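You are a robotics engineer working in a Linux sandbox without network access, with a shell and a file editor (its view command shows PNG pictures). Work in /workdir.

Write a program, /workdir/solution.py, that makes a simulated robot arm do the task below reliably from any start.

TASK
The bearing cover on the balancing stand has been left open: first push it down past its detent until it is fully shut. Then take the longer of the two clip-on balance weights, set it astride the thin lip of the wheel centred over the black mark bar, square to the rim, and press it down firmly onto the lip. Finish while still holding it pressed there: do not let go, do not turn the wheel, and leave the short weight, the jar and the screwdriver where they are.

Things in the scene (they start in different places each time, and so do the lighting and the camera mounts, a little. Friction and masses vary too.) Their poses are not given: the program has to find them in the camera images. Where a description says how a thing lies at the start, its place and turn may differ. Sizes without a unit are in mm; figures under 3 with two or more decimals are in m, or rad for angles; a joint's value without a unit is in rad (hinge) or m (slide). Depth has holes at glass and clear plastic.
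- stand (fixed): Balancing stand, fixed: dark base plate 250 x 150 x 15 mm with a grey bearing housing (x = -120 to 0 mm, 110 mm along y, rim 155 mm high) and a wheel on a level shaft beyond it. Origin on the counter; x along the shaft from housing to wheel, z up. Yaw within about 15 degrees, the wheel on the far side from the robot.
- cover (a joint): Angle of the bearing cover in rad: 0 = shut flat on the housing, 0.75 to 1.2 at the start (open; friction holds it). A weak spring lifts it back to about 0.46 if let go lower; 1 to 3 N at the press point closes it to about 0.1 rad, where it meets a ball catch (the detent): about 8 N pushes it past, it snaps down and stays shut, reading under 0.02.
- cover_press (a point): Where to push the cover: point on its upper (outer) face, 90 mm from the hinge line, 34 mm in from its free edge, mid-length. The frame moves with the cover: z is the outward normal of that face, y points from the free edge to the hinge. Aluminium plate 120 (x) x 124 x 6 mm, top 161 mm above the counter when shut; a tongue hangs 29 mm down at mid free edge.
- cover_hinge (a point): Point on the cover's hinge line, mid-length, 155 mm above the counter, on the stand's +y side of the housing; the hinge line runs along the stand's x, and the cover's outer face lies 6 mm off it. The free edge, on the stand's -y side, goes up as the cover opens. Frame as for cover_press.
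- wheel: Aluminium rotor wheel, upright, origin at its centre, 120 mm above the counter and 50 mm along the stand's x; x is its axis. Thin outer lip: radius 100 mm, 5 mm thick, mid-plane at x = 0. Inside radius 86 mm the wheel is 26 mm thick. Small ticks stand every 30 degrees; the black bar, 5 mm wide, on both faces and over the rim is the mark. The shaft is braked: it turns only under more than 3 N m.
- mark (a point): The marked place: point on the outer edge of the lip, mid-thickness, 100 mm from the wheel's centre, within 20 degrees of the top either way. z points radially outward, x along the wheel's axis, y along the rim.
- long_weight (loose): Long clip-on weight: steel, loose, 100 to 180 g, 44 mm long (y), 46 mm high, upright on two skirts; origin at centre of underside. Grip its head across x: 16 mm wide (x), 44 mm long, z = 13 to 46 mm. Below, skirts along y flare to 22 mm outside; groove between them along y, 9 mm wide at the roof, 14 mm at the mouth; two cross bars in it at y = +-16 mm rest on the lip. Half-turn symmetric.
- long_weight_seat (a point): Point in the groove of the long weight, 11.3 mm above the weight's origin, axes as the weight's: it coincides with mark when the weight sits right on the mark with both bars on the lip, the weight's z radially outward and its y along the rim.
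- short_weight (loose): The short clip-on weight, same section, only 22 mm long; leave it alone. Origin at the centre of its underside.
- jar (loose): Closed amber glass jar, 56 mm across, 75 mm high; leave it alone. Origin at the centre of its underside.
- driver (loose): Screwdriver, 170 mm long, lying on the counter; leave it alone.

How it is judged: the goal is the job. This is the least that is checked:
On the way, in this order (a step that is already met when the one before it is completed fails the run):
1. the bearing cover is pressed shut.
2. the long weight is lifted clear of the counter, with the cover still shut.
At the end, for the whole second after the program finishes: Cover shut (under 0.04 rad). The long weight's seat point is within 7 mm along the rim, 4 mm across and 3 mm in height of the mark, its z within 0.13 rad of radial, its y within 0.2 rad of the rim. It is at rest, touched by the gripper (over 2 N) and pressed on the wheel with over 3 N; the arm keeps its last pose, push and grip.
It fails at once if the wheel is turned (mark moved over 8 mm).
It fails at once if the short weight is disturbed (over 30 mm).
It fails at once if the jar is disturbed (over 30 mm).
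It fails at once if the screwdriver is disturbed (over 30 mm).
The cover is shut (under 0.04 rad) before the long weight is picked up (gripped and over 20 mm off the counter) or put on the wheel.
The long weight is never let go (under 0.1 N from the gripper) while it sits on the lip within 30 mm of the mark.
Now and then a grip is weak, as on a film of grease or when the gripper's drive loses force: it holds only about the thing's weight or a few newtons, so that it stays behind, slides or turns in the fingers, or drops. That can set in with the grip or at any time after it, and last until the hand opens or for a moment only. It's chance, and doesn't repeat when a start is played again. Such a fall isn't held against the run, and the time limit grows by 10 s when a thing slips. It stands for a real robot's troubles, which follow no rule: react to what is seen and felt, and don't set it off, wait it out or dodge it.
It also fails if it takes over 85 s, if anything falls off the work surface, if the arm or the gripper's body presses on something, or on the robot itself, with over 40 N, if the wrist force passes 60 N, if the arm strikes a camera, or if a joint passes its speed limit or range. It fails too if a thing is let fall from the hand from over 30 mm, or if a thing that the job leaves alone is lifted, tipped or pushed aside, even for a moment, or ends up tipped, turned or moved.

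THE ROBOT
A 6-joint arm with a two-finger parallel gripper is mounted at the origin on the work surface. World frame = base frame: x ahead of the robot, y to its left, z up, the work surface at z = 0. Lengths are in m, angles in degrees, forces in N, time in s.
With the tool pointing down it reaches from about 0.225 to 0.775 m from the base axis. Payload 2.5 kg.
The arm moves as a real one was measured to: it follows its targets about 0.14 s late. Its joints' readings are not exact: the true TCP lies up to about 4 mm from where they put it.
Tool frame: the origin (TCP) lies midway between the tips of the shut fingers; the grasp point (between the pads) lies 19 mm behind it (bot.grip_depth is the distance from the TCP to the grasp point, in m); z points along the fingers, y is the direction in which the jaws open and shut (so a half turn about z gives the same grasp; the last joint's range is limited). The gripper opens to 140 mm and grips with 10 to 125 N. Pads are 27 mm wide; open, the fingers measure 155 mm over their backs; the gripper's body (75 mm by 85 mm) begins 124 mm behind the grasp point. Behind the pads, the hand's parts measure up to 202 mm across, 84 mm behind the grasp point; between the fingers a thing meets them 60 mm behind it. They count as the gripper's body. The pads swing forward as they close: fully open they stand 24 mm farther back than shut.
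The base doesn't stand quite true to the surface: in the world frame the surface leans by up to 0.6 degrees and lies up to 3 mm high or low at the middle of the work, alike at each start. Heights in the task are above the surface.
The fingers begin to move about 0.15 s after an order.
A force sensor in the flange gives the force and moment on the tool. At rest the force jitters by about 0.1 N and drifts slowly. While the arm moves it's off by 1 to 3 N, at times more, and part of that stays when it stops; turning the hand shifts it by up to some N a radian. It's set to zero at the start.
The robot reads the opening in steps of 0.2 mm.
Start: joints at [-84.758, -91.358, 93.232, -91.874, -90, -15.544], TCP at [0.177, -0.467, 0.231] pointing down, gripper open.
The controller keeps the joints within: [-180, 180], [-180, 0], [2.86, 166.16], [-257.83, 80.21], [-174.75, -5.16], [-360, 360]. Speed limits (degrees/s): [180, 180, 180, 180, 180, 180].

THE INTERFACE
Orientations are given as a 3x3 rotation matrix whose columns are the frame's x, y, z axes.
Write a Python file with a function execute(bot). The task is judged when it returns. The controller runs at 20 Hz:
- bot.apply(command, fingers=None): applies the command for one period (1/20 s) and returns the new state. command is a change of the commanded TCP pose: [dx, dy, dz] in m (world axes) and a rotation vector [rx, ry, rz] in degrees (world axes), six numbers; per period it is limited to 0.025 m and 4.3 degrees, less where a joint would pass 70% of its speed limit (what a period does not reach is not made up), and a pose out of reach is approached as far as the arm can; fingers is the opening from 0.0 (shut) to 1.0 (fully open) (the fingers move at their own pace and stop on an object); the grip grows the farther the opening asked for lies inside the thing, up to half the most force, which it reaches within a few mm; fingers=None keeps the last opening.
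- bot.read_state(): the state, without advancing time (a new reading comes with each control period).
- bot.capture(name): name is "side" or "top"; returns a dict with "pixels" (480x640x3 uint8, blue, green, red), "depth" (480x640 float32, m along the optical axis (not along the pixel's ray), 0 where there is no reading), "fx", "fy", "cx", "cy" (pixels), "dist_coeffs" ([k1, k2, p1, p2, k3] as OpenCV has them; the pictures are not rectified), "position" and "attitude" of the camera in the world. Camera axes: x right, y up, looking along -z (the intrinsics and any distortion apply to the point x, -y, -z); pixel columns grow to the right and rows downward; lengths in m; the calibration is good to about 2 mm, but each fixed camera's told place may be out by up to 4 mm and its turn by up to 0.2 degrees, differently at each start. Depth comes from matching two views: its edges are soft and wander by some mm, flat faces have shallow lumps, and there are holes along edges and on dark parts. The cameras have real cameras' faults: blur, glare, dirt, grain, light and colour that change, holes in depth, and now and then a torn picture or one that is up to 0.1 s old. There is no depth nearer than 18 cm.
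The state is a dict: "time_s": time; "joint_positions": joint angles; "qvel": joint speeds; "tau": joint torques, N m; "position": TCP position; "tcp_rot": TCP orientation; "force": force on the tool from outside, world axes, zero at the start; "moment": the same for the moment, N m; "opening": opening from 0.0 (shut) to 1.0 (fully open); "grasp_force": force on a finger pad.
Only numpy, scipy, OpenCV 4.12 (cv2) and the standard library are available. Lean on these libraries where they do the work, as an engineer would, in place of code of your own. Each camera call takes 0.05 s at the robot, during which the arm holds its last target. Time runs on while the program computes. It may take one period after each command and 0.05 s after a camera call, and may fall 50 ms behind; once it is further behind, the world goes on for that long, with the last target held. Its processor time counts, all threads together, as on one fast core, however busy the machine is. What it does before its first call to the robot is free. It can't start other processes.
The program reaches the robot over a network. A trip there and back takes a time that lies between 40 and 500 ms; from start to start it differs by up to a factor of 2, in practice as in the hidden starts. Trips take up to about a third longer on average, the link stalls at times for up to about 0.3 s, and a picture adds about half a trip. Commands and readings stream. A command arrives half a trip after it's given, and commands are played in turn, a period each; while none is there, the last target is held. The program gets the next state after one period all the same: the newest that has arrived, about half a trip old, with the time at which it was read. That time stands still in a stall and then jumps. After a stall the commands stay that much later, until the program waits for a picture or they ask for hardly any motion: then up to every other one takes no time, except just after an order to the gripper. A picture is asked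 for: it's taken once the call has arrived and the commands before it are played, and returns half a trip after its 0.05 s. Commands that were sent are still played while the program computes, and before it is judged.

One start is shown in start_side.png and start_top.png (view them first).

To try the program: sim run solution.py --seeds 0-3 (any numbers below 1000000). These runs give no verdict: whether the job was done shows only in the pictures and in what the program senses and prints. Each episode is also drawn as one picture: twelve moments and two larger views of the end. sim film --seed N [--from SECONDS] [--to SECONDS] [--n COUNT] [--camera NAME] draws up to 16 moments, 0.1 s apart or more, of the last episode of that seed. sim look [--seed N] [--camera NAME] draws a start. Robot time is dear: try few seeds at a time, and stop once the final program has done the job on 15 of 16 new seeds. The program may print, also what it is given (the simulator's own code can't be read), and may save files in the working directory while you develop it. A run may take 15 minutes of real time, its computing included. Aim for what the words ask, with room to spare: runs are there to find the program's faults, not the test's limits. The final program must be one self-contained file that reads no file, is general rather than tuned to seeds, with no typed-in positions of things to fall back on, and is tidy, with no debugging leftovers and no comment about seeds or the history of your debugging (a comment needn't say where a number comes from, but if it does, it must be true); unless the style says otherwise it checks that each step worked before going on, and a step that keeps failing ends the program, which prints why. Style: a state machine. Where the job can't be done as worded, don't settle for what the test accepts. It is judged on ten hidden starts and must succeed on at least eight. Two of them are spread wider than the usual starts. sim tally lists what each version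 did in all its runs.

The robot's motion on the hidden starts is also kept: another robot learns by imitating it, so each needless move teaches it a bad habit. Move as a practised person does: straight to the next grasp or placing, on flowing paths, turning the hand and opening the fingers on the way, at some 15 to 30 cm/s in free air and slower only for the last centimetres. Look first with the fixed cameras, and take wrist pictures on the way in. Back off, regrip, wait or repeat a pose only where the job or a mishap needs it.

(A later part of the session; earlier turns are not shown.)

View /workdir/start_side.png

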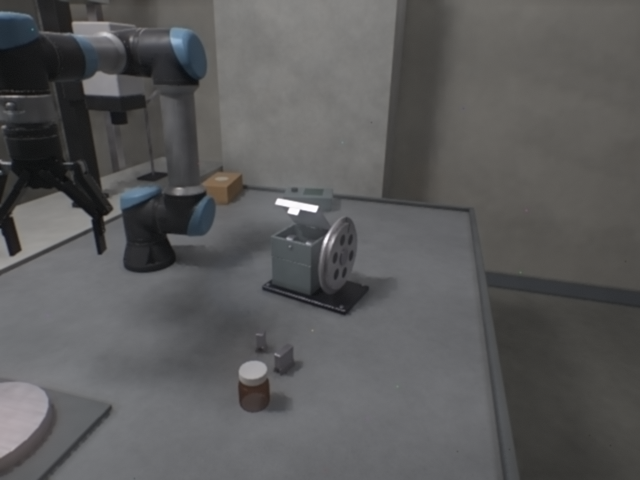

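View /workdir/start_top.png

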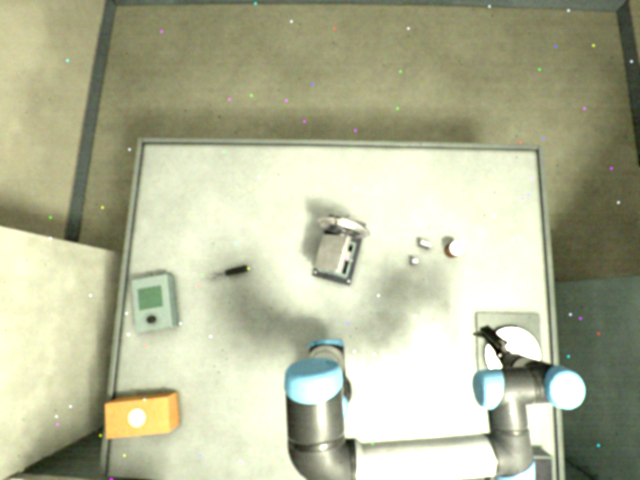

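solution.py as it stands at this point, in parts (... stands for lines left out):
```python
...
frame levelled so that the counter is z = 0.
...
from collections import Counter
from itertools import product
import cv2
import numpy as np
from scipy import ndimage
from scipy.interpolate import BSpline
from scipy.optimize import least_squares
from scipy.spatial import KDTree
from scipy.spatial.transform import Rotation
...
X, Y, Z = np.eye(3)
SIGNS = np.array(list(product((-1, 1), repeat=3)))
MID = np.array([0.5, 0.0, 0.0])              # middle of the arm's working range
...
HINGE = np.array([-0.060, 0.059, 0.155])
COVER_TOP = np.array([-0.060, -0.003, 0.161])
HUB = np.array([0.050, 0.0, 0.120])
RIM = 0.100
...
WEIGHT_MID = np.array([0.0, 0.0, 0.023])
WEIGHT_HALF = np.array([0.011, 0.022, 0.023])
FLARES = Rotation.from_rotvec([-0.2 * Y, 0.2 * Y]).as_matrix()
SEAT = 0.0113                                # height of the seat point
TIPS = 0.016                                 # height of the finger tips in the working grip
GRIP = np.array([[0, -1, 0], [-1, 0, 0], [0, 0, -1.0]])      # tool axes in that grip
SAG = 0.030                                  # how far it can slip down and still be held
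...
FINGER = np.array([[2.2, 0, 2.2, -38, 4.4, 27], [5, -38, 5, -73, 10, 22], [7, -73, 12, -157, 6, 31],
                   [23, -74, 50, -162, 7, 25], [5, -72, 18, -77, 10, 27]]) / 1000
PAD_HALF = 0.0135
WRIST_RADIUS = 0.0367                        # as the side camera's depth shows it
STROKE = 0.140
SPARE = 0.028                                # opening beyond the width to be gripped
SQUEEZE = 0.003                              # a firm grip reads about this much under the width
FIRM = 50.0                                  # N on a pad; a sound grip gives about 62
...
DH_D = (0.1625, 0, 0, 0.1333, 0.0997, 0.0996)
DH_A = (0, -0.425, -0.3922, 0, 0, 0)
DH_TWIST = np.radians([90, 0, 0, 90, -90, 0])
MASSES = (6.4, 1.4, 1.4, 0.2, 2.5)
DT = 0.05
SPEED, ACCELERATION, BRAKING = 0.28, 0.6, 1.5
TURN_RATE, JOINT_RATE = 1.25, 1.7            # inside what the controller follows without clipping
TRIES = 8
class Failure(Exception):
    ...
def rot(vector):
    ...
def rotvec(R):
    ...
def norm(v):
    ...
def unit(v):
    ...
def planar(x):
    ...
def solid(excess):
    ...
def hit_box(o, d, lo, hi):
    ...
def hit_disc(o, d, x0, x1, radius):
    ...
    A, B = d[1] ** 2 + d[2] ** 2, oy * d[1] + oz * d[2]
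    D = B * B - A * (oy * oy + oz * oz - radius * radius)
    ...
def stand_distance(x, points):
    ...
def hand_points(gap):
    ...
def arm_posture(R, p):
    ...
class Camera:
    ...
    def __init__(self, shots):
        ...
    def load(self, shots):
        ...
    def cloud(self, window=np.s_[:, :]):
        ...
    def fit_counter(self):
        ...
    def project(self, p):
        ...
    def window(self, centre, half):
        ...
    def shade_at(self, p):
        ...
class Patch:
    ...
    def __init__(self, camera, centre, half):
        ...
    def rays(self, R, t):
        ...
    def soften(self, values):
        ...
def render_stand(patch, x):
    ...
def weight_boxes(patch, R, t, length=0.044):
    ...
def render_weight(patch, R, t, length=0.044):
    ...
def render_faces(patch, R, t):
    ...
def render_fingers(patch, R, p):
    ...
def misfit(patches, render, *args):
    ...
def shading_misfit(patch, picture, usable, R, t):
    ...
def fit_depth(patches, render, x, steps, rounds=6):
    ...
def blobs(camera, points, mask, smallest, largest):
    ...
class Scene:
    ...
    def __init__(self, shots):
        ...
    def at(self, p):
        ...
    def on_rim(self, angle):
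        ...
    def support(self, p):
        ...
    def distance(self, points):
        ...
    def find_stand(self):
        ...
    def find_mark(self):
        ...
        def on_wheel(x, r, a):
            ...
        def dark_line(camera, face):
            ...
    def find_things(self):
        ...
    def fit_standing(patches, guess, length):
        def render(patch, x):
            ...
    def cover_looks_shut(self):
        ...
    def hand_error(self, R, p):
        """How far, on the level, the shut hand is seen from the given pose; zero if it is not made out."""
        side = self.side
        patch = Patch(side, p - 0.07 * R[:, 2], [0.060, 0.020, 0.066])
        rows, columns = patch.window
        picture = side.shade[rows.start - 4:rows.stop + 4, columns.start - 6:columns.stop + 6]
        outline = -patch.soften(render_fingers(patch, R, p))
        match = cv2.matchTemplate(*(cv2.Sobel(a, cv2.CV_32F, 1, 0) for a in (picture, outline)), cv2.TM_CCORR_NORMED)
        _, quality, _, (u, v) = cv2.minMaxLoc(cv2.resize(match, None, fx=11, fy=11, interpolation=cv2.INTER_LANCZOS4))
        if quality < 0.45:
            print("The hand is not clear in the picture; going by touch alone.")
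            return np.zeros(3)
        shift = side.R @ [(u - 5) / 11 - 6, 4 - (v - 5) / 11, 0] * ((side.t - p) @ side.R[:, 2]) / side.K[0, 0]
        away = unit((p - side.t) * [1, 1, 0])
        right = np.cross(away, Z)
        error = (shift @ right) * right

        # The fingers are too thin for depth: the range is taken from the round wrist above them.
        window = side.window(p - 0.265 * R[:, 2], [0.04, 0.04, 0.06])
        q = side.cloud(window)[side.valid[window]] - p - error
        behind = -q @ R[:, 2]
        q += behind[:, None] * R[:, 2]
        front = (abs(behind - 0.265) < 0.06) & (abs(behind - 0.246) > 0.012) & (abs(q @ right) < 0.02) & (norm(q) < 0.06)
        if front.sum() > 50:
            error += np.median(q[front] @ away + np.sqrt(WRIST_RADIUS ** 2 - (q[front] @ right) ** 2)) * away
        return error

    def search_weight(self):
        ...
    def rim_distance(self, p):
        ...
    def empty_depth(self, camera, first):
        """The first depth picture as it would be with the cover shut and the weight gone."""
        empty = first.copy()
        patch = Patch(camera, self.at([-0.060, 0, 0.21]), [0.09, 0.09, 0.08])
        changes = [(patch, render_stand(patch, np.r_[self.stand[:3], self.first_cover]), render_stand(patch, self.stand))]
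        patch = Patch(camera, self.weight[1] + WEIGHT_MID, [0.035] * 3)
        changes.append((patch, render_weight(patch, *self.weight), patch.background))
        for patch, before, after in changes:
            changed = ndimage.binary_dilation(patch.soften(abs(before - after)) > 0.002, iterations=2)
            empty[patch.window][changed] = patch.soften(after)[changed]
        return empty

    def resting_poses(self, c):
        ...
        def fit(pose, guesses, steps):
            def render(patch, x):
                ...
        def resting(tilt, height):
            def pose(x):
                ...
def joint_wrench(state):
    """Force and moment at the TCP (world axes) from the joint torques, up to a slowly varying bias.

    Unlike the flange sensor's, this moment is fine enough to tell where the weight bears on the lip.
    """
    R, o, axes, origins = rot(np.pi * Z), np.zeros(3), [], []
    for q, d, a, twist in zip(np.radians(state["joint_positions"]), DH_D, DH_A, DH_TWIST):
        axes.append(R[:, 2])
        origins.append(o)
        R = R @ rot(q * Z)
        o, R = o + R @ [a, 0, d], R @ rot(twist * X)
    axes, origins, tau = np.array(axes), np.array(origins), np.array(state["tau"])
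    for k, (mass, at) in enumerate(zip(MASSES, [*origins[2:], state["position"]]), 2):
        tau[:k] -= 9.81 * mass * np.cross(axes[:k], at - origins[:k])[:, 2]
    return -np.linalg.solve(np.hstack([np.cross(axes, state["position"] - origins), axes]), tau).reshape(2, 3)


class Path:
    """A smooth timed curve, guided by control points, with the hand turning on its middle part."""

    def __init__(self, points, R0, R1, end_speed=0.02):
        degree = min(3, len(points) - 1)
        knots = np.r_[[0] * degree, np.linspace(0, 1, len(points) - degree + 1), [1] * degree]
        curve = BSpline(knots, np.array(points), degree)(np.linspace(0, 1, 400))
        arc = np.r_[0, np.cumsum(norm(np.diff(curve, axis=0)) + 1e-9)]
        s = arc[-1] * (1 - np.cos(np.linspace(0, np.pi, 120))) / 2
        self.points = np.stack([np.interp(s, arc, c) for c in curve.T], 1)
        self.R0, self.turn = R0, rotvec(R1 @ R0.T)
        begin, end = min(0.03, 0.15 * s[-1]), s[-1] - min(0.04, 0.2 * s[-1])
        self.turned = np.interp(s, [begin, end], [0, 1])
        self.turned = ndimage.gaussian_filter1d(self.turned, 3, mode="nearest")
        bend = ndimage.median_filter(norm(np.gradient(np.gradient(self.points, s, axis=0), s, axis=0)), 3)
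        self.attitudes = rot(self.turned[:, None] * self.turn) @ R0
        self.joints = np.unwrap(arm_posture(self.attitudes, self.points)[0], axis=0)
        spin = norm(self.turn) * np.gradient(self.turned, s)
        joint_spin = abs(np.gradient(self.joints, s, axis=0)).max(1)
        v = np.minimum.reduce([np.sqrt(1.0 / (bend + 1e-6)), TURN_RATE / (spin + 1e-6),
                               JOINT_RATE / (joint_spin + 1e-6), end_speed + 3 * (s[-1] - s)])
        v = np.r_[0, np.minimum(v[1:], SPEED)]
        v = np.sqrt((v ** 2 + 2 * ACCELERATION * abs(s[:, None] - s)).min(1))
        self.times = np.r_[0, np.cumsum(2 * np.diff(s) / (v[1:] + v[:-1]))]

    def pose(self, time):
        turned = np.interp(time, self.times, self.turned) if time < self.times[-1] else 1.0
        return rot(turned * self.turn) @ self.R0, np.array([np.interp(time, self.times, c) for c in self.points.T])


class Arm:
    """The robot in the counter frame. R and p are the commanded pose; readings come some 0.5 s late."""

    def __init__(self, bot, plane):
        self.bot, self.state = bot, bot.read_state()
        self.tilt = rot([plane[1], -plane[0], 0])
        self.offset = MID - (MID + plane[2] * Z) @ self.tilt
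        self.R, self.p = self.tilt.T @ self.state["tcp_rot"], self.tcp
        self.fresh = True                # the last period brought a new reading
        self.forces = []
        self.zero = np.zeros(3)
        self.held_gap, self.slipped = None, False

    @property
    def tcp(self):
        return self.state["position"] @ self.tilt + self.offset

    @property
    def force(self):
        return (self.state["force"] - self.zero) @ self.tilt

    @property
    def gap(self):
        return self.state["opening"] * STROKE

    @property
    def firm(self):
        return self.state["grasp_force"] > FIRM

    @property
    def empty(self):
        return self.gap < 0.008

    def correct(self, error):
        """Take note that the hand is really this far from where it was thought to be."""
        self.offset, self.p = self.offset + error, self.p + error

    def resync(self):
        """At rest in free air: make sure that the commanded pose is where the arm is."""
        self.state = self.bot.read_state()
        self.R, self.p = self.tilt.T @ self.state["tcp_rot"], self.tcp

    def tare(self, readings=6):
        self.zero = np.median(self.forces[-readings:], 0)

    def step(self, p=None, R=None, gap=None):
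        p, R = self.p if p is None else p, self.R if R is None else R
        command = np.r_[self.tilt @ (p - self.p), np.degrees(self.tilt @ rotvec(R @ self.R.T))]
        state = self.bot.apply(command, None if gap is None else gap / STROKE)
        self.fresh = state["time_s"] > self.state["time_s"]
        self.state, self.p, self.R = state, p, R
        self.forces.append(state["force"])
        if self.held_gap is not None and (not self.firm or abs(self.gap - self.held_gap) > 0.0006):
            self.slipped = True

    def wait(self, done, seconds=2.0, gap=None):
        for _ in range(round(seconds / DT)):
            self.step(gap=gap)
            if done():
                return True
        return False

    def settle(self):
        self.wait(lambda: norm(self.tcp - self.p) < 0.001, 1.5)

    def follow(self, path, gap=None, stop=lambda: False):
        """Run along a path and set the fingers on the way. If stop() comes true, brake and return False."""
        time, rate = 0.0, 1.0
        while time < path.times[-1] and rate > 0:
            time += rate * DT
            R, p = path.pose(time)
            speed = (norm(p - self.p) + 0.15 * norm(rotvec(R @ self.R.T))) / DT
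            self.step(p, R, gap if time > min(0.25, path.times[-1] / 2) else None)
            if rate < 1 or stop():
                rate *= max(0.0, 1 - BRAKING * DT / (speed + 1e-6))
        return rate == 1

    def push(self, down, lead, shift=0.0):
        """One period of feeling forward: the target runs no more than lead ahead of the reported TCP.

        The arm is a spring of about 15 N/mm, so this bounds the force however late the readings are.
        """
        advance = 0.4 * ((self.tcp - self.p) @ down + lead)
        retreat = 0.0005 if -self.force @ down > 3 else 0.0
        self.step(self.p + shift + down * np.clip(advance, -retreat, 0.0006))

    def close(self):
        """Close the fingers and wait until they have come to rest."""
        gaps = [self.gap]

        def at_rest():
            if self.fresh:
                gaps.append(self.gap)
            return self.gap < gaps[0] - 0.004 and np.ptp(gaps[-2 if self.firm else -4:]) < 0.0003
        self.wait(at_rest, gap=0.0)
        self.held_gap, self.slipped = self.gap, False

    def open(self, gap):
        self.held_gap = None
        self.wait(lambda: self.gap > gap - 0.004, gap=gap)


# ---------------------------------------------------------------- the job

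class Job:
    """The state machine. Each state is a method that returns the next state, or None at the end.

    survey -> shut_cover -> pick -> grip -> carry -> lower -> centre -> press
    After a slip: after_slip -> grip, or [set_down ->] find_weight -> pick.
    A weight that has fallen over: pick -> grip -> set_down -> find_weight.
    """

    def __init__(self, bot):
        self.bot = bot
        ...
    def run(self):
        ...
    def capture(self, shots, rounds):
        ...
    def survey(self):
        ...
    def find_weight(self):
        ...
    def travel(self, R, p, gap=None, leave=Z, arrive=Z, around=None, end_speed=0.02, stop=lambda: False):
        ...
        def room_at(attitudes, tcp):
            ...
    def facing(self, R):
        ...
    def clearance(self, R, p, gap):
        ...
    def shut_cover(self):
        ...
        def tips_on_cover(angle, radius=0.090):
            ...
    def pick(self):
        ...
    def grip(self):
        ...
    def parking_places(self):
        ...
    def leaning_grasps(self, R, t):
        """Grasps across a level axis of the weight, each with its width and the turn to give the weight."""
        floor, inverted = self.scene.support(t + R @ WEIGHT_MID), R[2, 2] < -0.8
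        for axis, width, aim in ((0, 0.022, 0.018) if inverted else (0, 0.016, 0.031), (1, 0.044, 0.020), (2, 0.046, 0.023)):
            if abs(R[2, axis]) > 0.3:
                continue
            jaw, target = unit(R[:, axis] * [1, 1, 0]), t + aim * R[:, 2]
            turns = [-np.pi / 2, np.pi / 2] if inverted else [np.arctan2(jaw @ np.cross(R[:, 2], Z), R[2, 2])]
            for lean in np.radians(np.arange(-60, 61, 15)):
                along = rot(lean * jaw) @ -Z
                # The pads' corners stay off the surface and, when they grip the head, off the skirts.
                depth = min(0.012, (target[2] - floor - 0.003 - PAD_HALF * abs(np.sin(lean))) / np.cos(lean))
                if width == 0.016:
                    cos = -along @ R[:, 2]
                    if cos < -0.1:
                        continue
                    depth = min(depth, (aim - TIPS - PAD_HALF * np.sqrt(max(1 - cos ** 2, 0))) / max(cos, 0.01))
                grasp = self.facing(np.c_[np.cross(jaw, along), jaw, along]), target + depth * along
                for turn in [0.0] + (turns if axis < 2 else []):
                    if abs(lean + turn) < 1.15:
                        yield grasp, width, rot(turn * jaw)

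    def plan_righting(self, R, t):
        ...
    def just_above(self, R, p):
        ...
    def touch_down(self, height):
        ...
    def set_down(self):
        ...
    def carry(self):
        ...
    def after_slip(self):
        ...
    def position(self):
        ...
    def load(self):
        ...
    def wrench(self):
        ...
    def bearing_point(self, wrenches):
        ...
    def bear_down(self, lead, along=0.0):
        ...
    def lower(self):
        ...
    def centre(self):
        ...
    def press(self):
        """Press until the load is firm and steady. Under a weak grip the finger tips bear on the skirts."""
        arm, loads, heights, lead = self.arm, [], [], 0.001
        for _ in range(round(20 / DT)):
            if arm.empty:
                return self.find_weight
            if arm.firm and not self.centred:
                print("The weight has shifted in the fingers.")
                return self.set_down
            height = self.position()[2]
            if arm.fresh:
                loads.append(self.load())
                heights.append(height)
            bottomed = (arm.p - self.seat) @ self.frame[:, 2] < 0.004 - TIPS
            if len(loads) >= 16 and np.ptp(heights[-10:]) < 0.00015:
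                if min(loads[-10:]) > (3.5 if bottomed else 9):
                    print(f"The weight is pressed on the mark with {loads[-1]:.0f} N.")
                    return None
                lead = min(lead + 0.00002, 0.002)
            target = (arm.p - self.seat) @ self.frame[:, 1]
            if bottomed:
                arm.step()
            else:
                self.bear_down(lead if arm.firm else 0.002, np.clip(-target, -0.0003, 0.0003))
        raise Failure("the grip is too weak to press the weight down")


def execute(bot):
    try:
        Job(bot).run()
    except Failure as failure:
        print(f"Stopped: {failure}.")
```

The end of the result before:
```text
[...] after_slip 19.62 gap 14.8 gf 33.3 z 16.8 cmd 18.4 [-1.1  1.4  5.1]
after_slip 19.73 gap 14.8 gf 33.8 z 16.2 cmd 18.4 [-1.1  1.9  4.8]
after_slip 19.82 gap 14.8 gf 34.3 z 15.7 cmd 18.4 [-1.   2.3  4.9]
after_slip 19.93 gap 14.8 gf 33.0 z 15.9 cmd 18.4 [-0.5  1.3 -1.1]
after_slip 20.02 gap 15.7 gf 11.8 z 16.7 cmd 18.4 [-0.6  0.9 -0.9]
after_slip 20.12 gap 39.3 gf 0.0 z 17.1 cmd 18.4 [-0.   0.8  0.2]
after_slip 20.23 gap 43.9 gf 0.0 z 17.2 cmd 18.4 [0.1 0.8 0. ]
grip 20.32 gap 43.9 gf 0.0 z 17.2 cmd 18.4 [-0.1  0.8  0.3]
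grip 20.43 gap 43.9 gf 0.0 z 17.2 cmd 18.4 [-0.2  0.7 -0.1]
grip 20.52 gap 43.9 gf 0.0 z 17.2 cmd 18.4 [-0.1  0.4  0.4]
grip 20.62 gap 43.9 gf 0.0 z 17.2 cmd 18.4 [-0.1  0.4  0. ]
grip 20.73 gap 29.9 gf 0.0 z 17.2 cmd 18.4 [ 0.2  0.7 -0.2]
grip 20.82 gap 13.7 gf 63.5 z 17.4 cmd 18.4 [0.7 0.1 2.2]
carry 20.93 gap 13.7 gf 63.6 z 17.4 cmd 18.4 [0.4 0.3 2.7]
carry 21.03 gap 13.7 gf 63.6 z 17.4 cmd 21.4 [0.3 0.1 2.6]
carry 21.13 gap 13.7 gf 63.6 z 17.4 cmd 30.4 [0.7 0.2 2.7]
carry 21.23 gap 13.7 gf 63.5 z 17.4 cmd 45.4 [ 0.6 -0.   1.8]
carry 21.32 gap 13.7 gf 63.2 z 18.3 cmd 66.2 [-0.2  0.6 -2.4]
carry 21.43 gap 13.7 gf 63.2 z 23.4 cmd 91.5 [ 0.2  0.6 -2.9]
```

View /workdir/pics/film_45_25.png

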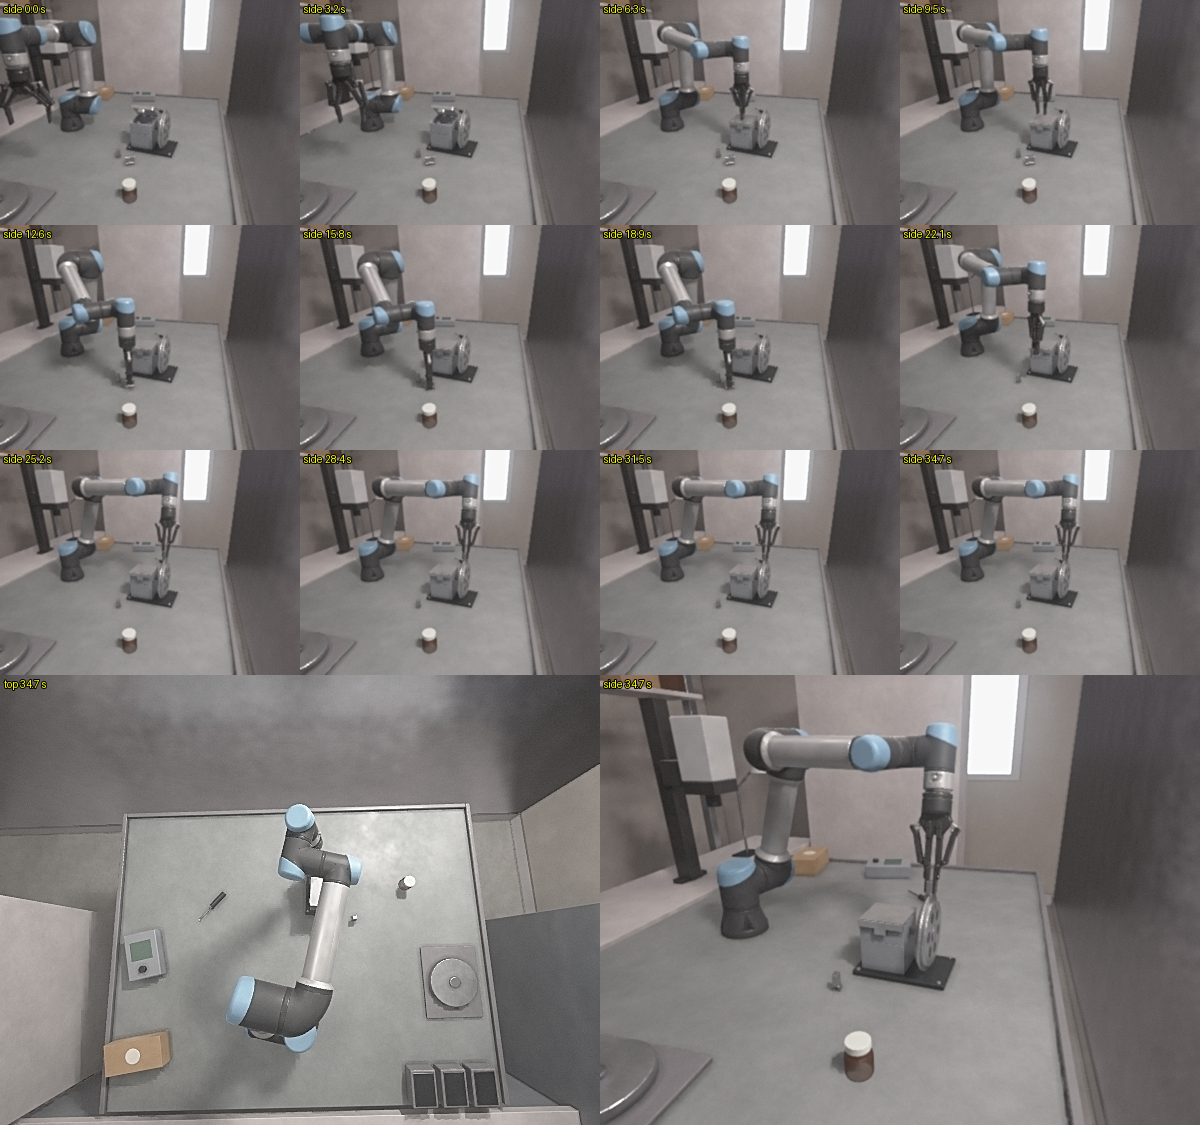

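```bash
cd /workdir; python3 - <<'E'
s=open('solution.py').read()
def rep(a,b):
    global s
    assert s.count(a)==1,a
    s=s.replace(a,b)
rep("""        front = (abs(behind - 0.265) < 0.06) & (abs(behind - 0.246) > 0.012) & (abs(q @ right) < 0.02) & (norm(q) < 0.06)
""","""        front = ((abs(behind - 0.265) < 0.06) & (abs(behind - 0.246) > 0.012)
                 & (abs(q @ right) < 0.02) & (norm(q) < 0.06))
""")
rep("""        changes = [(patch, render_stand(patch, np.r_[self.stand[:3], self.first_cover]), render_stand(patch, self.stand))]
""","""        opened = np.r_[self.stand[:3], self.first_cover]
        changes = [(patch, render_stand(patch, opened), render_stand(patch, self.stand))]
""")
rep("""        for axis, width, aim in ((0, 0.022, 0.018) if inverted else (0, 0.016, 0.031), (1, 0.044, 0.020), (2, 0.046, 0.023)):
""","""        across = (0, 0.022, 0.018) if inverted else (0, 0.016, 0.031)
        for axis, width, aim in (across, (1, 0.044, 0.020), (2, 0.046, 0.023)):
""")
rep("""                    print(f"The weight is pressed on the mark with {loads[-1]:.0f} N.")
                    return None
""","""                    return self.finish
""")
rep("""        raise Failure("the grip is too weak to press the weight down")
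""","""        raise Failure("the grip is too weak to press the weight down")

    def finish(self):
        \"\"\"Report the result; the arm keeps its pose, push and grip.\"\"\"
        _, origin = self.scene.on_rim(self.scene.mark)
        across, along, height = 1000 * ((self.arm.tcp - origin) @ self.frame - TIPS * Z)
        print(f"The weight is held down with {self.load():.0f} N"
              f"{'' if self.centred else ', but could not be centred by feel'}. From where the mark was seen,"
              f" the hand is {across:+.1f} mm across, {along:+.1f} mm along and {height:+.1f} mm high.")
""")
rep("carry -> lower -> centre -> press\n","carry -> lower -> centre -> press -> finish\n")
open('solution.py','w').write(s)
E
python3 -m pyflakes solution.py; awk 'length>120{print FNR": "length}' solution.py; sim run solution.py --seeds 100-103
```

```text
seed 100: ran (20.34 s, 0.59 s of it while the program computed)
  peaks (forces smoothed over 0.04 s; joint_speed as a share of its limit): {'wrist_N': 26.19, 'joint_speed': 0.28}
  printed:
    The cover is shut.
    The weight is held down with 10 N. From where the mark was seen, the hand is +0.4 mm across, +2.2 mm along and +0.3 mm high.
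seed 101: ran (23.73 s, 0.54 s of it while the program computed)
  peaks (forces smoothed over 0.04 s; joint_speed as a share of its limit): {'wrist_N': 28.67, 'joint_speed': 0.39}
  printed:
    The cover is shut.
    The weight has slipped in the fingers.
    The weight is held down with 11 N. From where the mark was seen, the hand is +0.4 mm across, -3.5 mm along and +0.3 mm high.
seed 102: ran (22.27 s, 0.56 s of it while the program computed)
  peaks (forces smoothed over 0.04 s; joint_speed as a share of its limit): {'wrist_N': 28.46, 'joint_speed': 0.26}
  printed:
    The cover is shut.
    The weight is held down with 10 N. From where the mark was seen, the hand is +0.4 mm across, +1.6 mm along and -0.1 mm high.
seed 103: ran (23.53 s, 0.57 s of it while the program computed)
  peaks (forces smoothed over 0.04 s; joint_speed as a share of its limit): {'wrist_N': 29.36, 'joint_speed': 0.22}
  printed:
    The cover is shut.
    The weight is held down with 10 N. From where the mark was seen, the hand is +0.4 mm across, +2.8 mm along and -0.9 mm high.
seed 100 drawn, picture: /workdir/pics/film_49_100.png
seed 101 drawn, picture: /workdir/pics/film_49_101.png
seed 102 drawn, picture: /workdir/pics/film_49_102.png
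seed 103 drawn, picture: /workdir/pics/film_49_103.png
4 run
```

View /workdir/pics/film_49_101.png

```bash
cd /workdir; sim film --seed 101 --from 23.5 --n 1 --camera side; sim film --help; ls -la pics | tail -5
```

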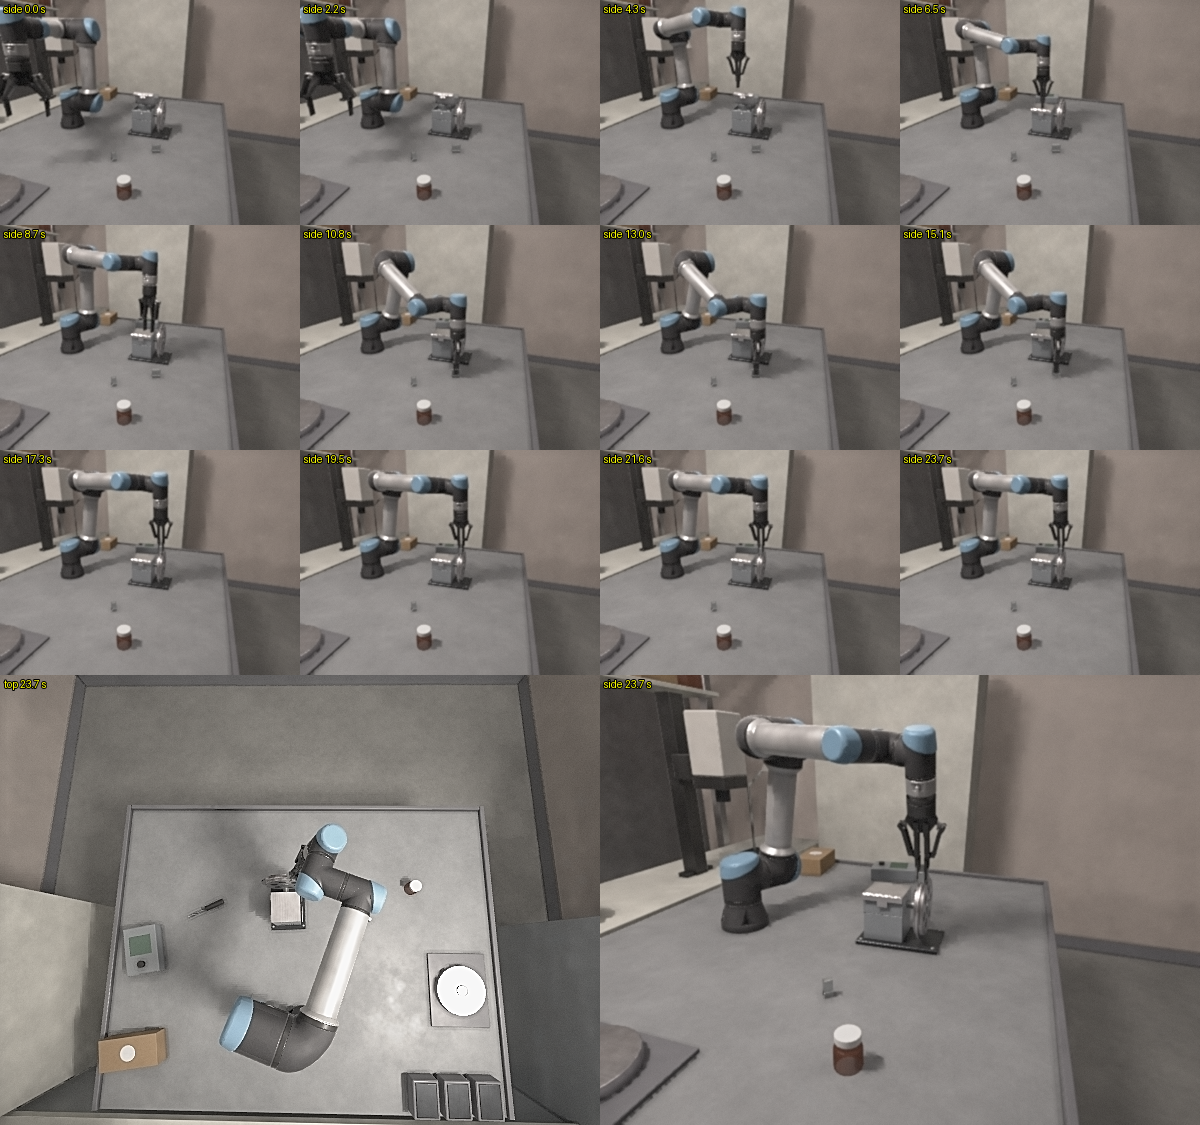

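```text
picture: /workdir/pics/part_3_101.png
usage: sim film [-h] [--seed SEED] [--from START] [--to STOP] [--n N]
                [--camera CAMERA]

options:
  -h, --help       show this help message and exit
  --seed SEED
  --from START
  --to STOP
  --n N
  --camera CAMERA
-rw-r--r-- 1 agent agent  291408 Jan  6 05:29 look_1.png
-rw-r--r-- 1 agent agent 1001050 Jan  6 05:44 part_0_3.png
-rw-r--r-- 1 agent agent  889107 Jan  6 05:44 part_1_4.png
-rw-r--r-- 1 agent agent 1240178 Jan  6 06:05 part_2_10.png
-rw-r--r-- 1 agent agent  327813 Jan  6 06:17 part_3_101.png
```

```bash
cd /workdir; sim run solution.py --seeds 104-107 | grep -v drawn
```

```text
seed 104: ran (21.02 s, 0.57 s of it while the program computed)
  peaks (forces smoothed over 0.04 s; joint_speed as a share of its limit): {'wrist_N': 29.13, 'joint_speed': 0.28}
  printed:
    The cover is shut.
    The weight is held down with 10 N. From where the mark was seen, the hand is +0.5 mm across, -1.1 mm along and +0.8 mm high.
seed 105: ran (24.35 s, 0.43 s of it while the program computed)
  peaks (forces smoothed over 0.04 s; joint_speed as a share of its limit): {'wrist_N': 29.49, 'joint_speed': 0.28}
  printed:
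    The cover is shut.
    The weight is held down with 10 N. From where the mark was seen, the hand is +0.3 mm across, +3.5 mm along and -1.1 mm high.
seed 106: ran (22.56 s, 0.49 s of it while the program computed)
  peaks (forces smoothed over 0.04 s; joint_speed as a share of its limit): {'wrist_N': 27.91, 'joint_speed': 0.27}
  printed:
    The cover is shut.
    The weight is held down with 9 N. From where the mark was seen, the hand is +0.3 mm across, +2.4 mm along and +0.4 mm high.
seed 107: ran (19.17 s, 0.53 s of it while the program computed)
  peaks (forces smoothed over 0.04 s; joint_speed as a share of its limit): {'wrist_N': 35.07, 'joint_speed': 0.35}
  printed:
    The cover is shut.
    The weight is held down with 12 N. From where the mark was seen, the hand is +0.5 mm across, +2.5 mm along and +1.1 mm high.
4 run
```

```bash
cd /workdir; sim run solution.py --seeds 108-111 | grep -v drawn
```

```text
seed 108: ran (20.01 s, 0.57 s of it while the program computed)
  peaks (forces smoothed over 0.04 s; joint_speed as a share of its limit): {'wrist_N': 28.39, 'joint_speed': 0.27}
  printed:
    The cover is shut.
    The weight is held down with 12 N. From where the mark was seen, the hand is +0.2 mm across, +0.1 mm along and -0.1 mm high.
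seed 109: ran (23.55 s, 0.45 s of it while the program computed)
  peaks (forces smoothed over 0.04 s; joint_speed as a share of its limit): {'wrist_N': 32.84, 'joint_speed': 0.3}
  printed:
    The cover is shut.
    The weight is held down with 11 N. From where the mark was seen, the hand is +0.4 mm across, +3.5 mm along and -0.2 mm high.
seed 110: ran (19.67 s, 0.6 s of it while the program computed)
  peaks (forces smoothed over 0.04 s; joint_speed as a share of its limit): {'wrist_N': 27.98, 'joint_speed': 0.25}
  printed:
    The cover is shut.
    The weight is held down with 12 N. From where the mark was seen, the hand is +0.5 mm across, +0.7 mm along and -0.0 mm high.
seed 111: ran (28.93 s, 0.62 s of it while the program computed)
  peaks (forces smoothed over 0.04 s; joint_speed as a share of its limit): {'wrist_N': 25.09, 'joint_speed': 0.22}
  printed:
    The cover is shut.
    The weight has slipped in the fingers.
    The weight has slipped in the fingers.
    The weight is held down with 10 N. From where the mark was seen, the hand is +0.4 mm across, +2.0 mm along and +0.2 mm high.
4 run
```

```bash
cd /workdir; sim run solution.py --seeds 112-115 | grep -v drawn; sim tally | tail -3; python3 - <<'E'
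import cv2,glob,numpy as np
T=[]
for s in range(100,116):
    f=sorted(glob.glob(f'pics/film_*_{s}.png'))[-1]; im=cv2.imread(f)[675:,600:]
    t=cv2.resize(im[90:400,150:450],None,fx=1.5,fy=1.5,interpolation=cv2.INTER_CUBIC); cv2.putText(t,str(s),(5,25),0,.8,(0,255,255),2); T.append(t)
cv2.imwrite('v.png',np.vstack([np.hstack(T[i:i+4]) for i in range(0,16,4)]))
E
```

```text
seed 112: ran (21.92 s, 0.48 s of it while the program computed)
  peaks (forces smoothed over 0.04 s; joint_speed as a share of its limit): {'wrist_N': 27.65, 'joint_speed': 0.35}
  printed:
    The cover is shut.
    The weight is held down with 11 N. From where the mark was seen, the hand is +0.4 mm across, -0.9 mm along and +0.2 mm high.
seed 113: ran (21.12 s, 0.61 s of it while the program computed)
  peaks (forces smoothed over 0.04 s; joint_speed as a share of its limit): {'wrist_N': 28.02, 'joint_speed': 0.29}
  printed:
    The cover is shut.
    The weight is held down with 11 N. From where the mark was seen, the hand is +0.4 mm across, +2.3 mm along and -0.3 mm high.
seed 114: ran (19.57 s, 0.62 s of it while the program computed)
  peaks (forces smoothed over 0.04 s; joint_speed as a share of its limit): {'wrist_N': 29.34, 'joint_speed': 0.41}
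  printed:
    The cover is shut.
    The weight is held down with 11 N. From where the mark was seen, the hand is +0.2 mm across, -0.1 mm along and +0.4 mm high.
seed 115: ran (32.74 s, 1.38 s of it while the program computed)
  peaks (forces smoothed over 0.04 s; joint_speed as a share of its limit): {'wrist_N': 30.97, 'joint_speed': 0.25}
  printed:
    The cover is shut.
    The weight has slipped in the fingers.
    The weight is held down with 11 N. From where the mark was seen, the hand is +0.4 mm across, +2.2 mm along and -0.1 mm high.
4 run
version 9, d.py: 6 runs, on seeds 18-23; peak wrist force 30 N, highest fall 144 mm, largest shift of a thing to be left alone 0 mm
version 10, d.py: 2 runs, on seeds 24-25; peak wrist force 27 N, highest fall 0 mm, largest shift of a thing to be left alone 0 mm
version 11, solution.py as it stands: 16 runs, on seeds 100-115; peak wrist force 35 N, highest fall 0 mm, largest shift of a thing to be left alone 0 mm
```

View /workdir/v.png

```bash
cd /workdir; cp $(ls pics/film_*_115.png | tail -1) f115.png; grep -n -i -E "seed|debug|pickle|open\(" solution.py
```

View /workdir/f115.png

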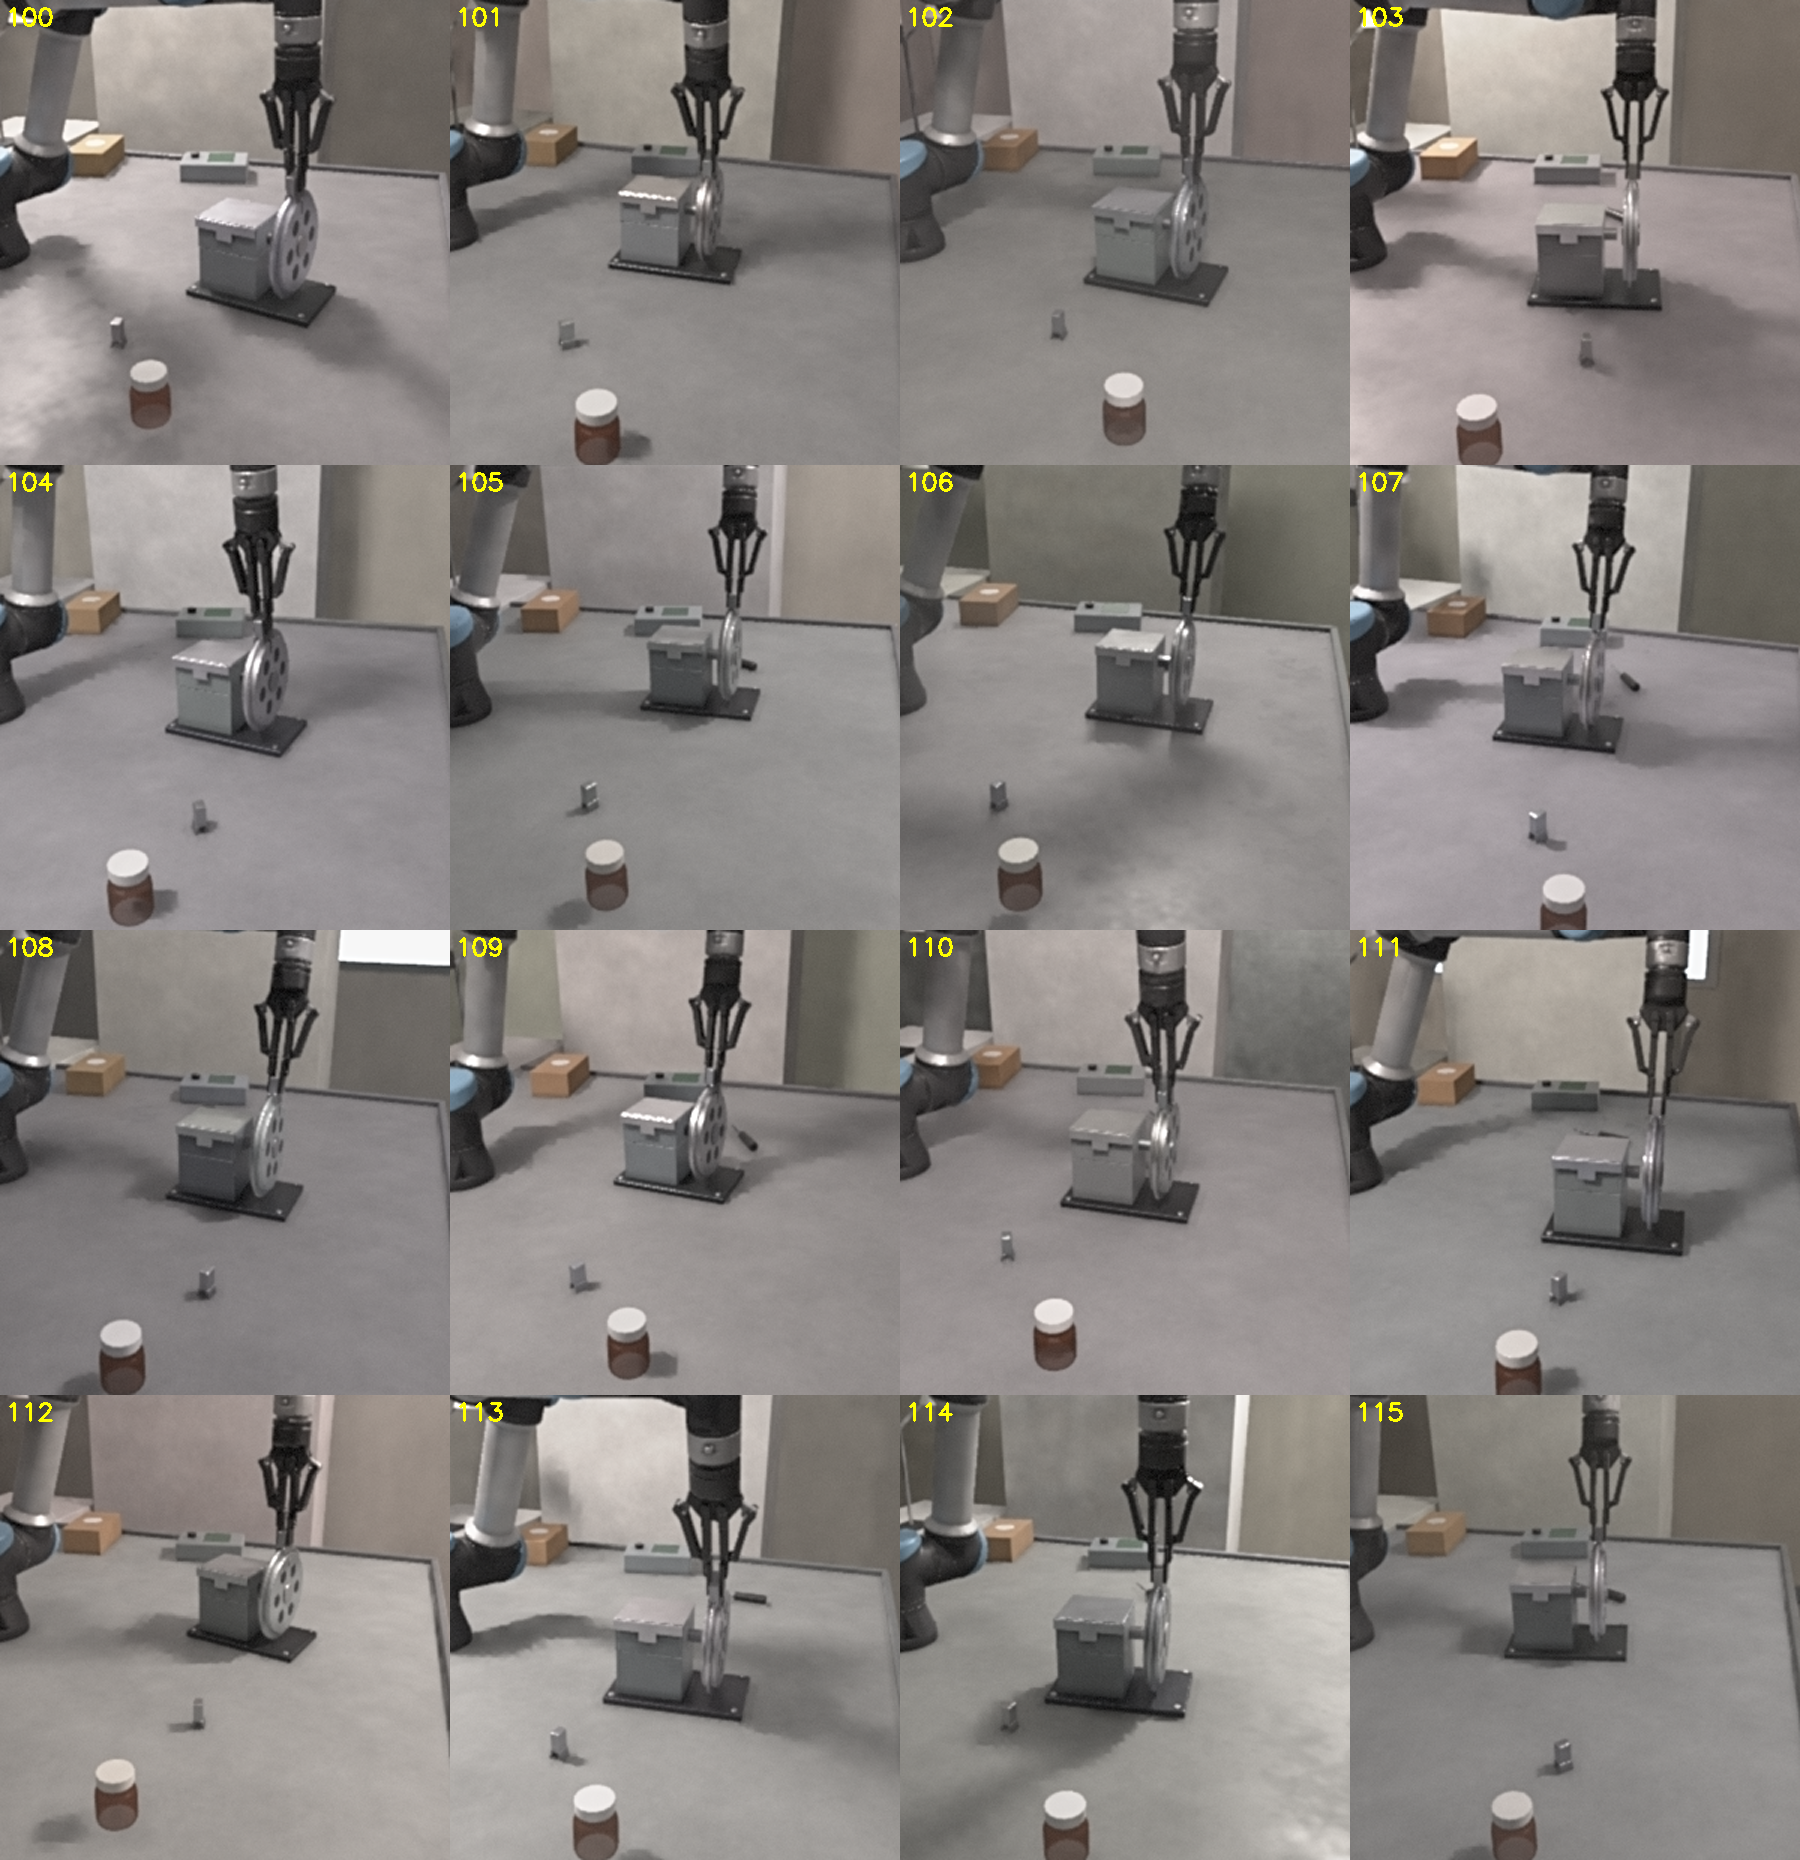

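```text
714:    def open(self, gap):
776:        arm.open(max(arm.gap, 0.016) + SPARE)
913:            arm.open(self.width + SPARE)
917:            arm.open(self.width + SPARE)
1025:            arm.open(self.width + SPARE)
```

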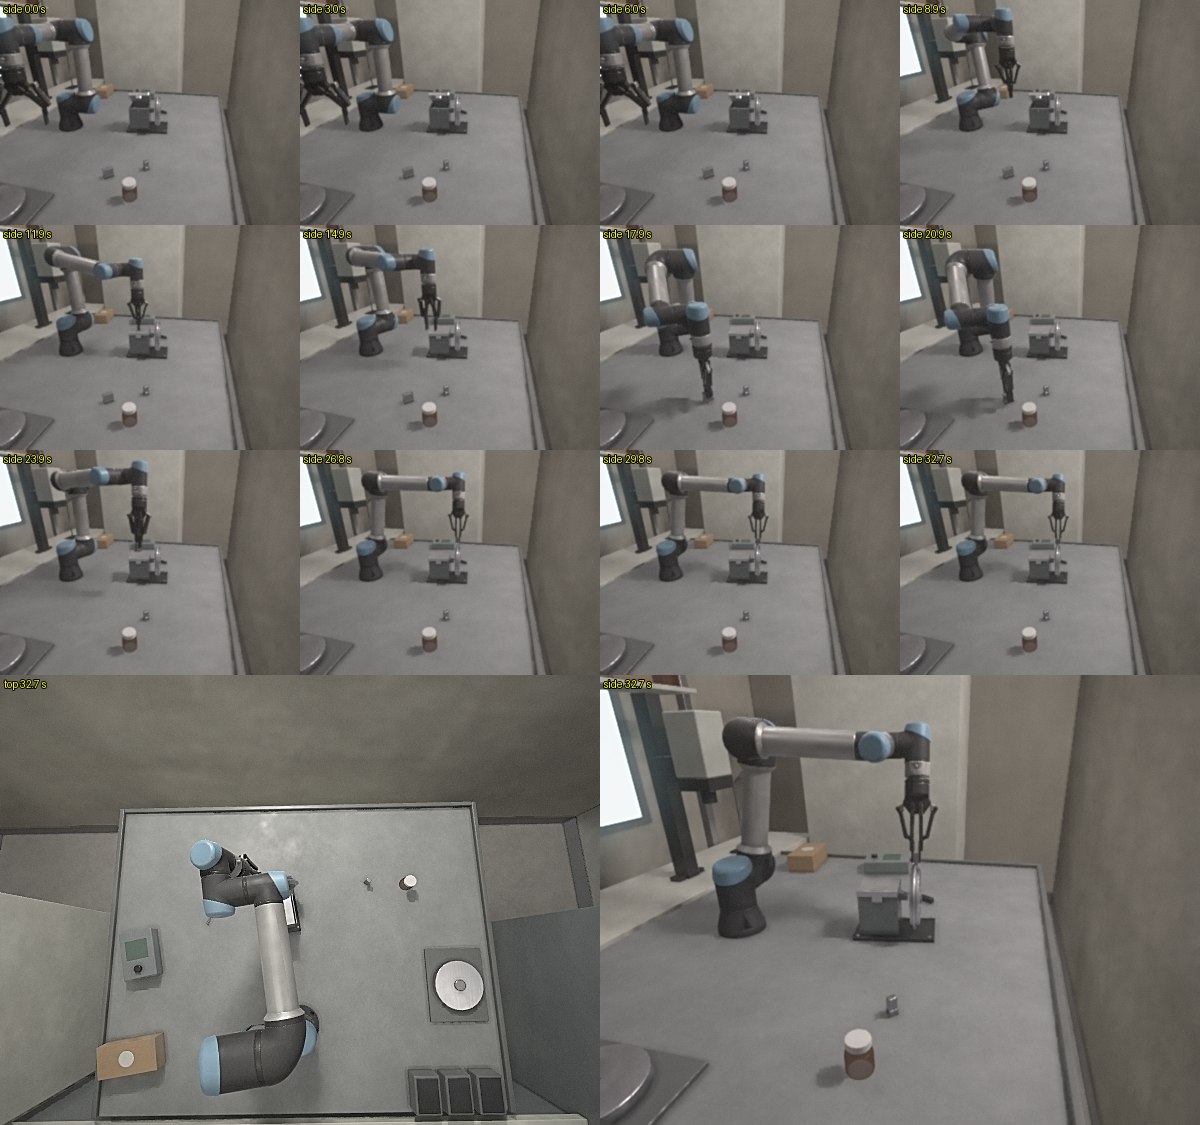

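```bash
cd /workdir; cat > s.py <<'E'

import pickle
def execute(bot):
    shots={"side":[],"top":[]}
    for k in range(3):
        for _ in range(2):
            for n in shots: shots[n].append(bot.capture(n))
        try: sc=Scene(shots); print(k,sc.stand.round(3),'mark %.1f contrast %.3f'%(np.degrees(sc.mark),sc.mark_contrast))
        except Failure as f: print(k,f)
    pickle.dump(shots,open('logs/s115.pkl','wb'))
E
cat solution.py s.py > e.py; sim run e.py --seeds 115 | grep -v drawn; python3 - <<'E'
import pickle
from solution import *
sh=pickle.load(open('logs/s115.pkl','rb')); s=Scene(sh)
T=[]
for cam,n in ((s.top,'top'),(s.side,'side')):
    m=s.at(HUB+RIM*np.array([0,np.sin(s.mark),np.cos(s.mark)])); u,v=cam.project(m); u0,v0=int(u)-40,int(v)-30; k=10
    g=np.mean([c['pixels'] for c in sh[n]],0)[v0:v0+70,u0:u0+80]; g=(g-g.min())/np.ptp(g)*255
    g=cv2.resize(g.astype(np.uint8),None,fx=k,fy=k,interpolation=cv2.INTER_CUBIC)
    cv2.circle(g,(int((u-u0+.5)*k),int((v-v0+.5)*k)),3,(0,0,255),-1); T.append(g)
cv2.imwrite('v.png',np.hstack(T))
E
```

View /workdir/v.png

```text
seed 115: ran (8.27 s, 1.35 s of it while the program computed)
  peaks (forces smoothed over 0.04 s; joint_speed as a share of its limit): {'wrist_N': 0.03, 'joint_speed': 0.0}
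  printed:
    0 [0.516 0.09  0.16  0.754] mark 15.5 contrast 0.050
    1 [0.516 0.09  0.16  0.752] mark 15.2 contrast 0.054
    2 [0.516 0.09  0.159 0.751] mark 15.5 contrast 0.052
1 run
```

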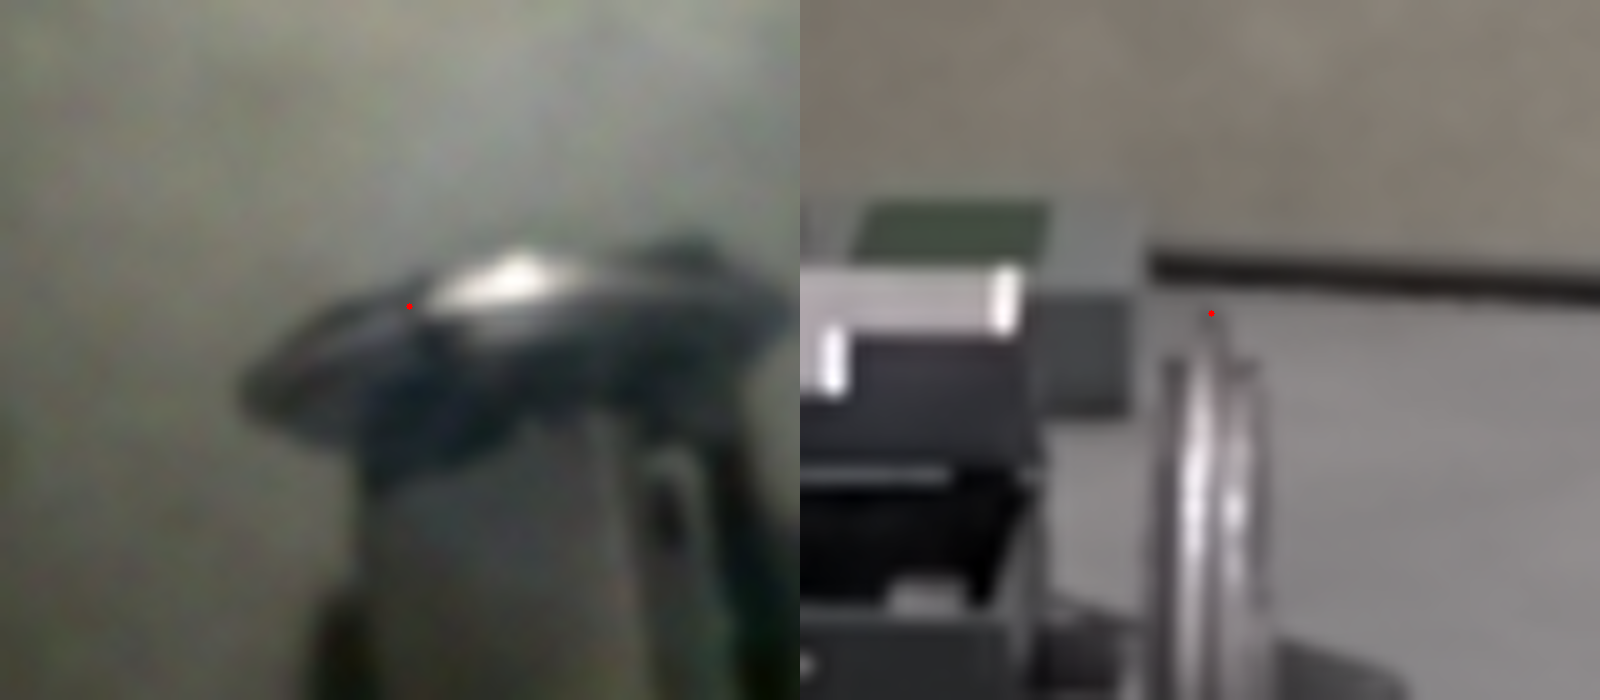

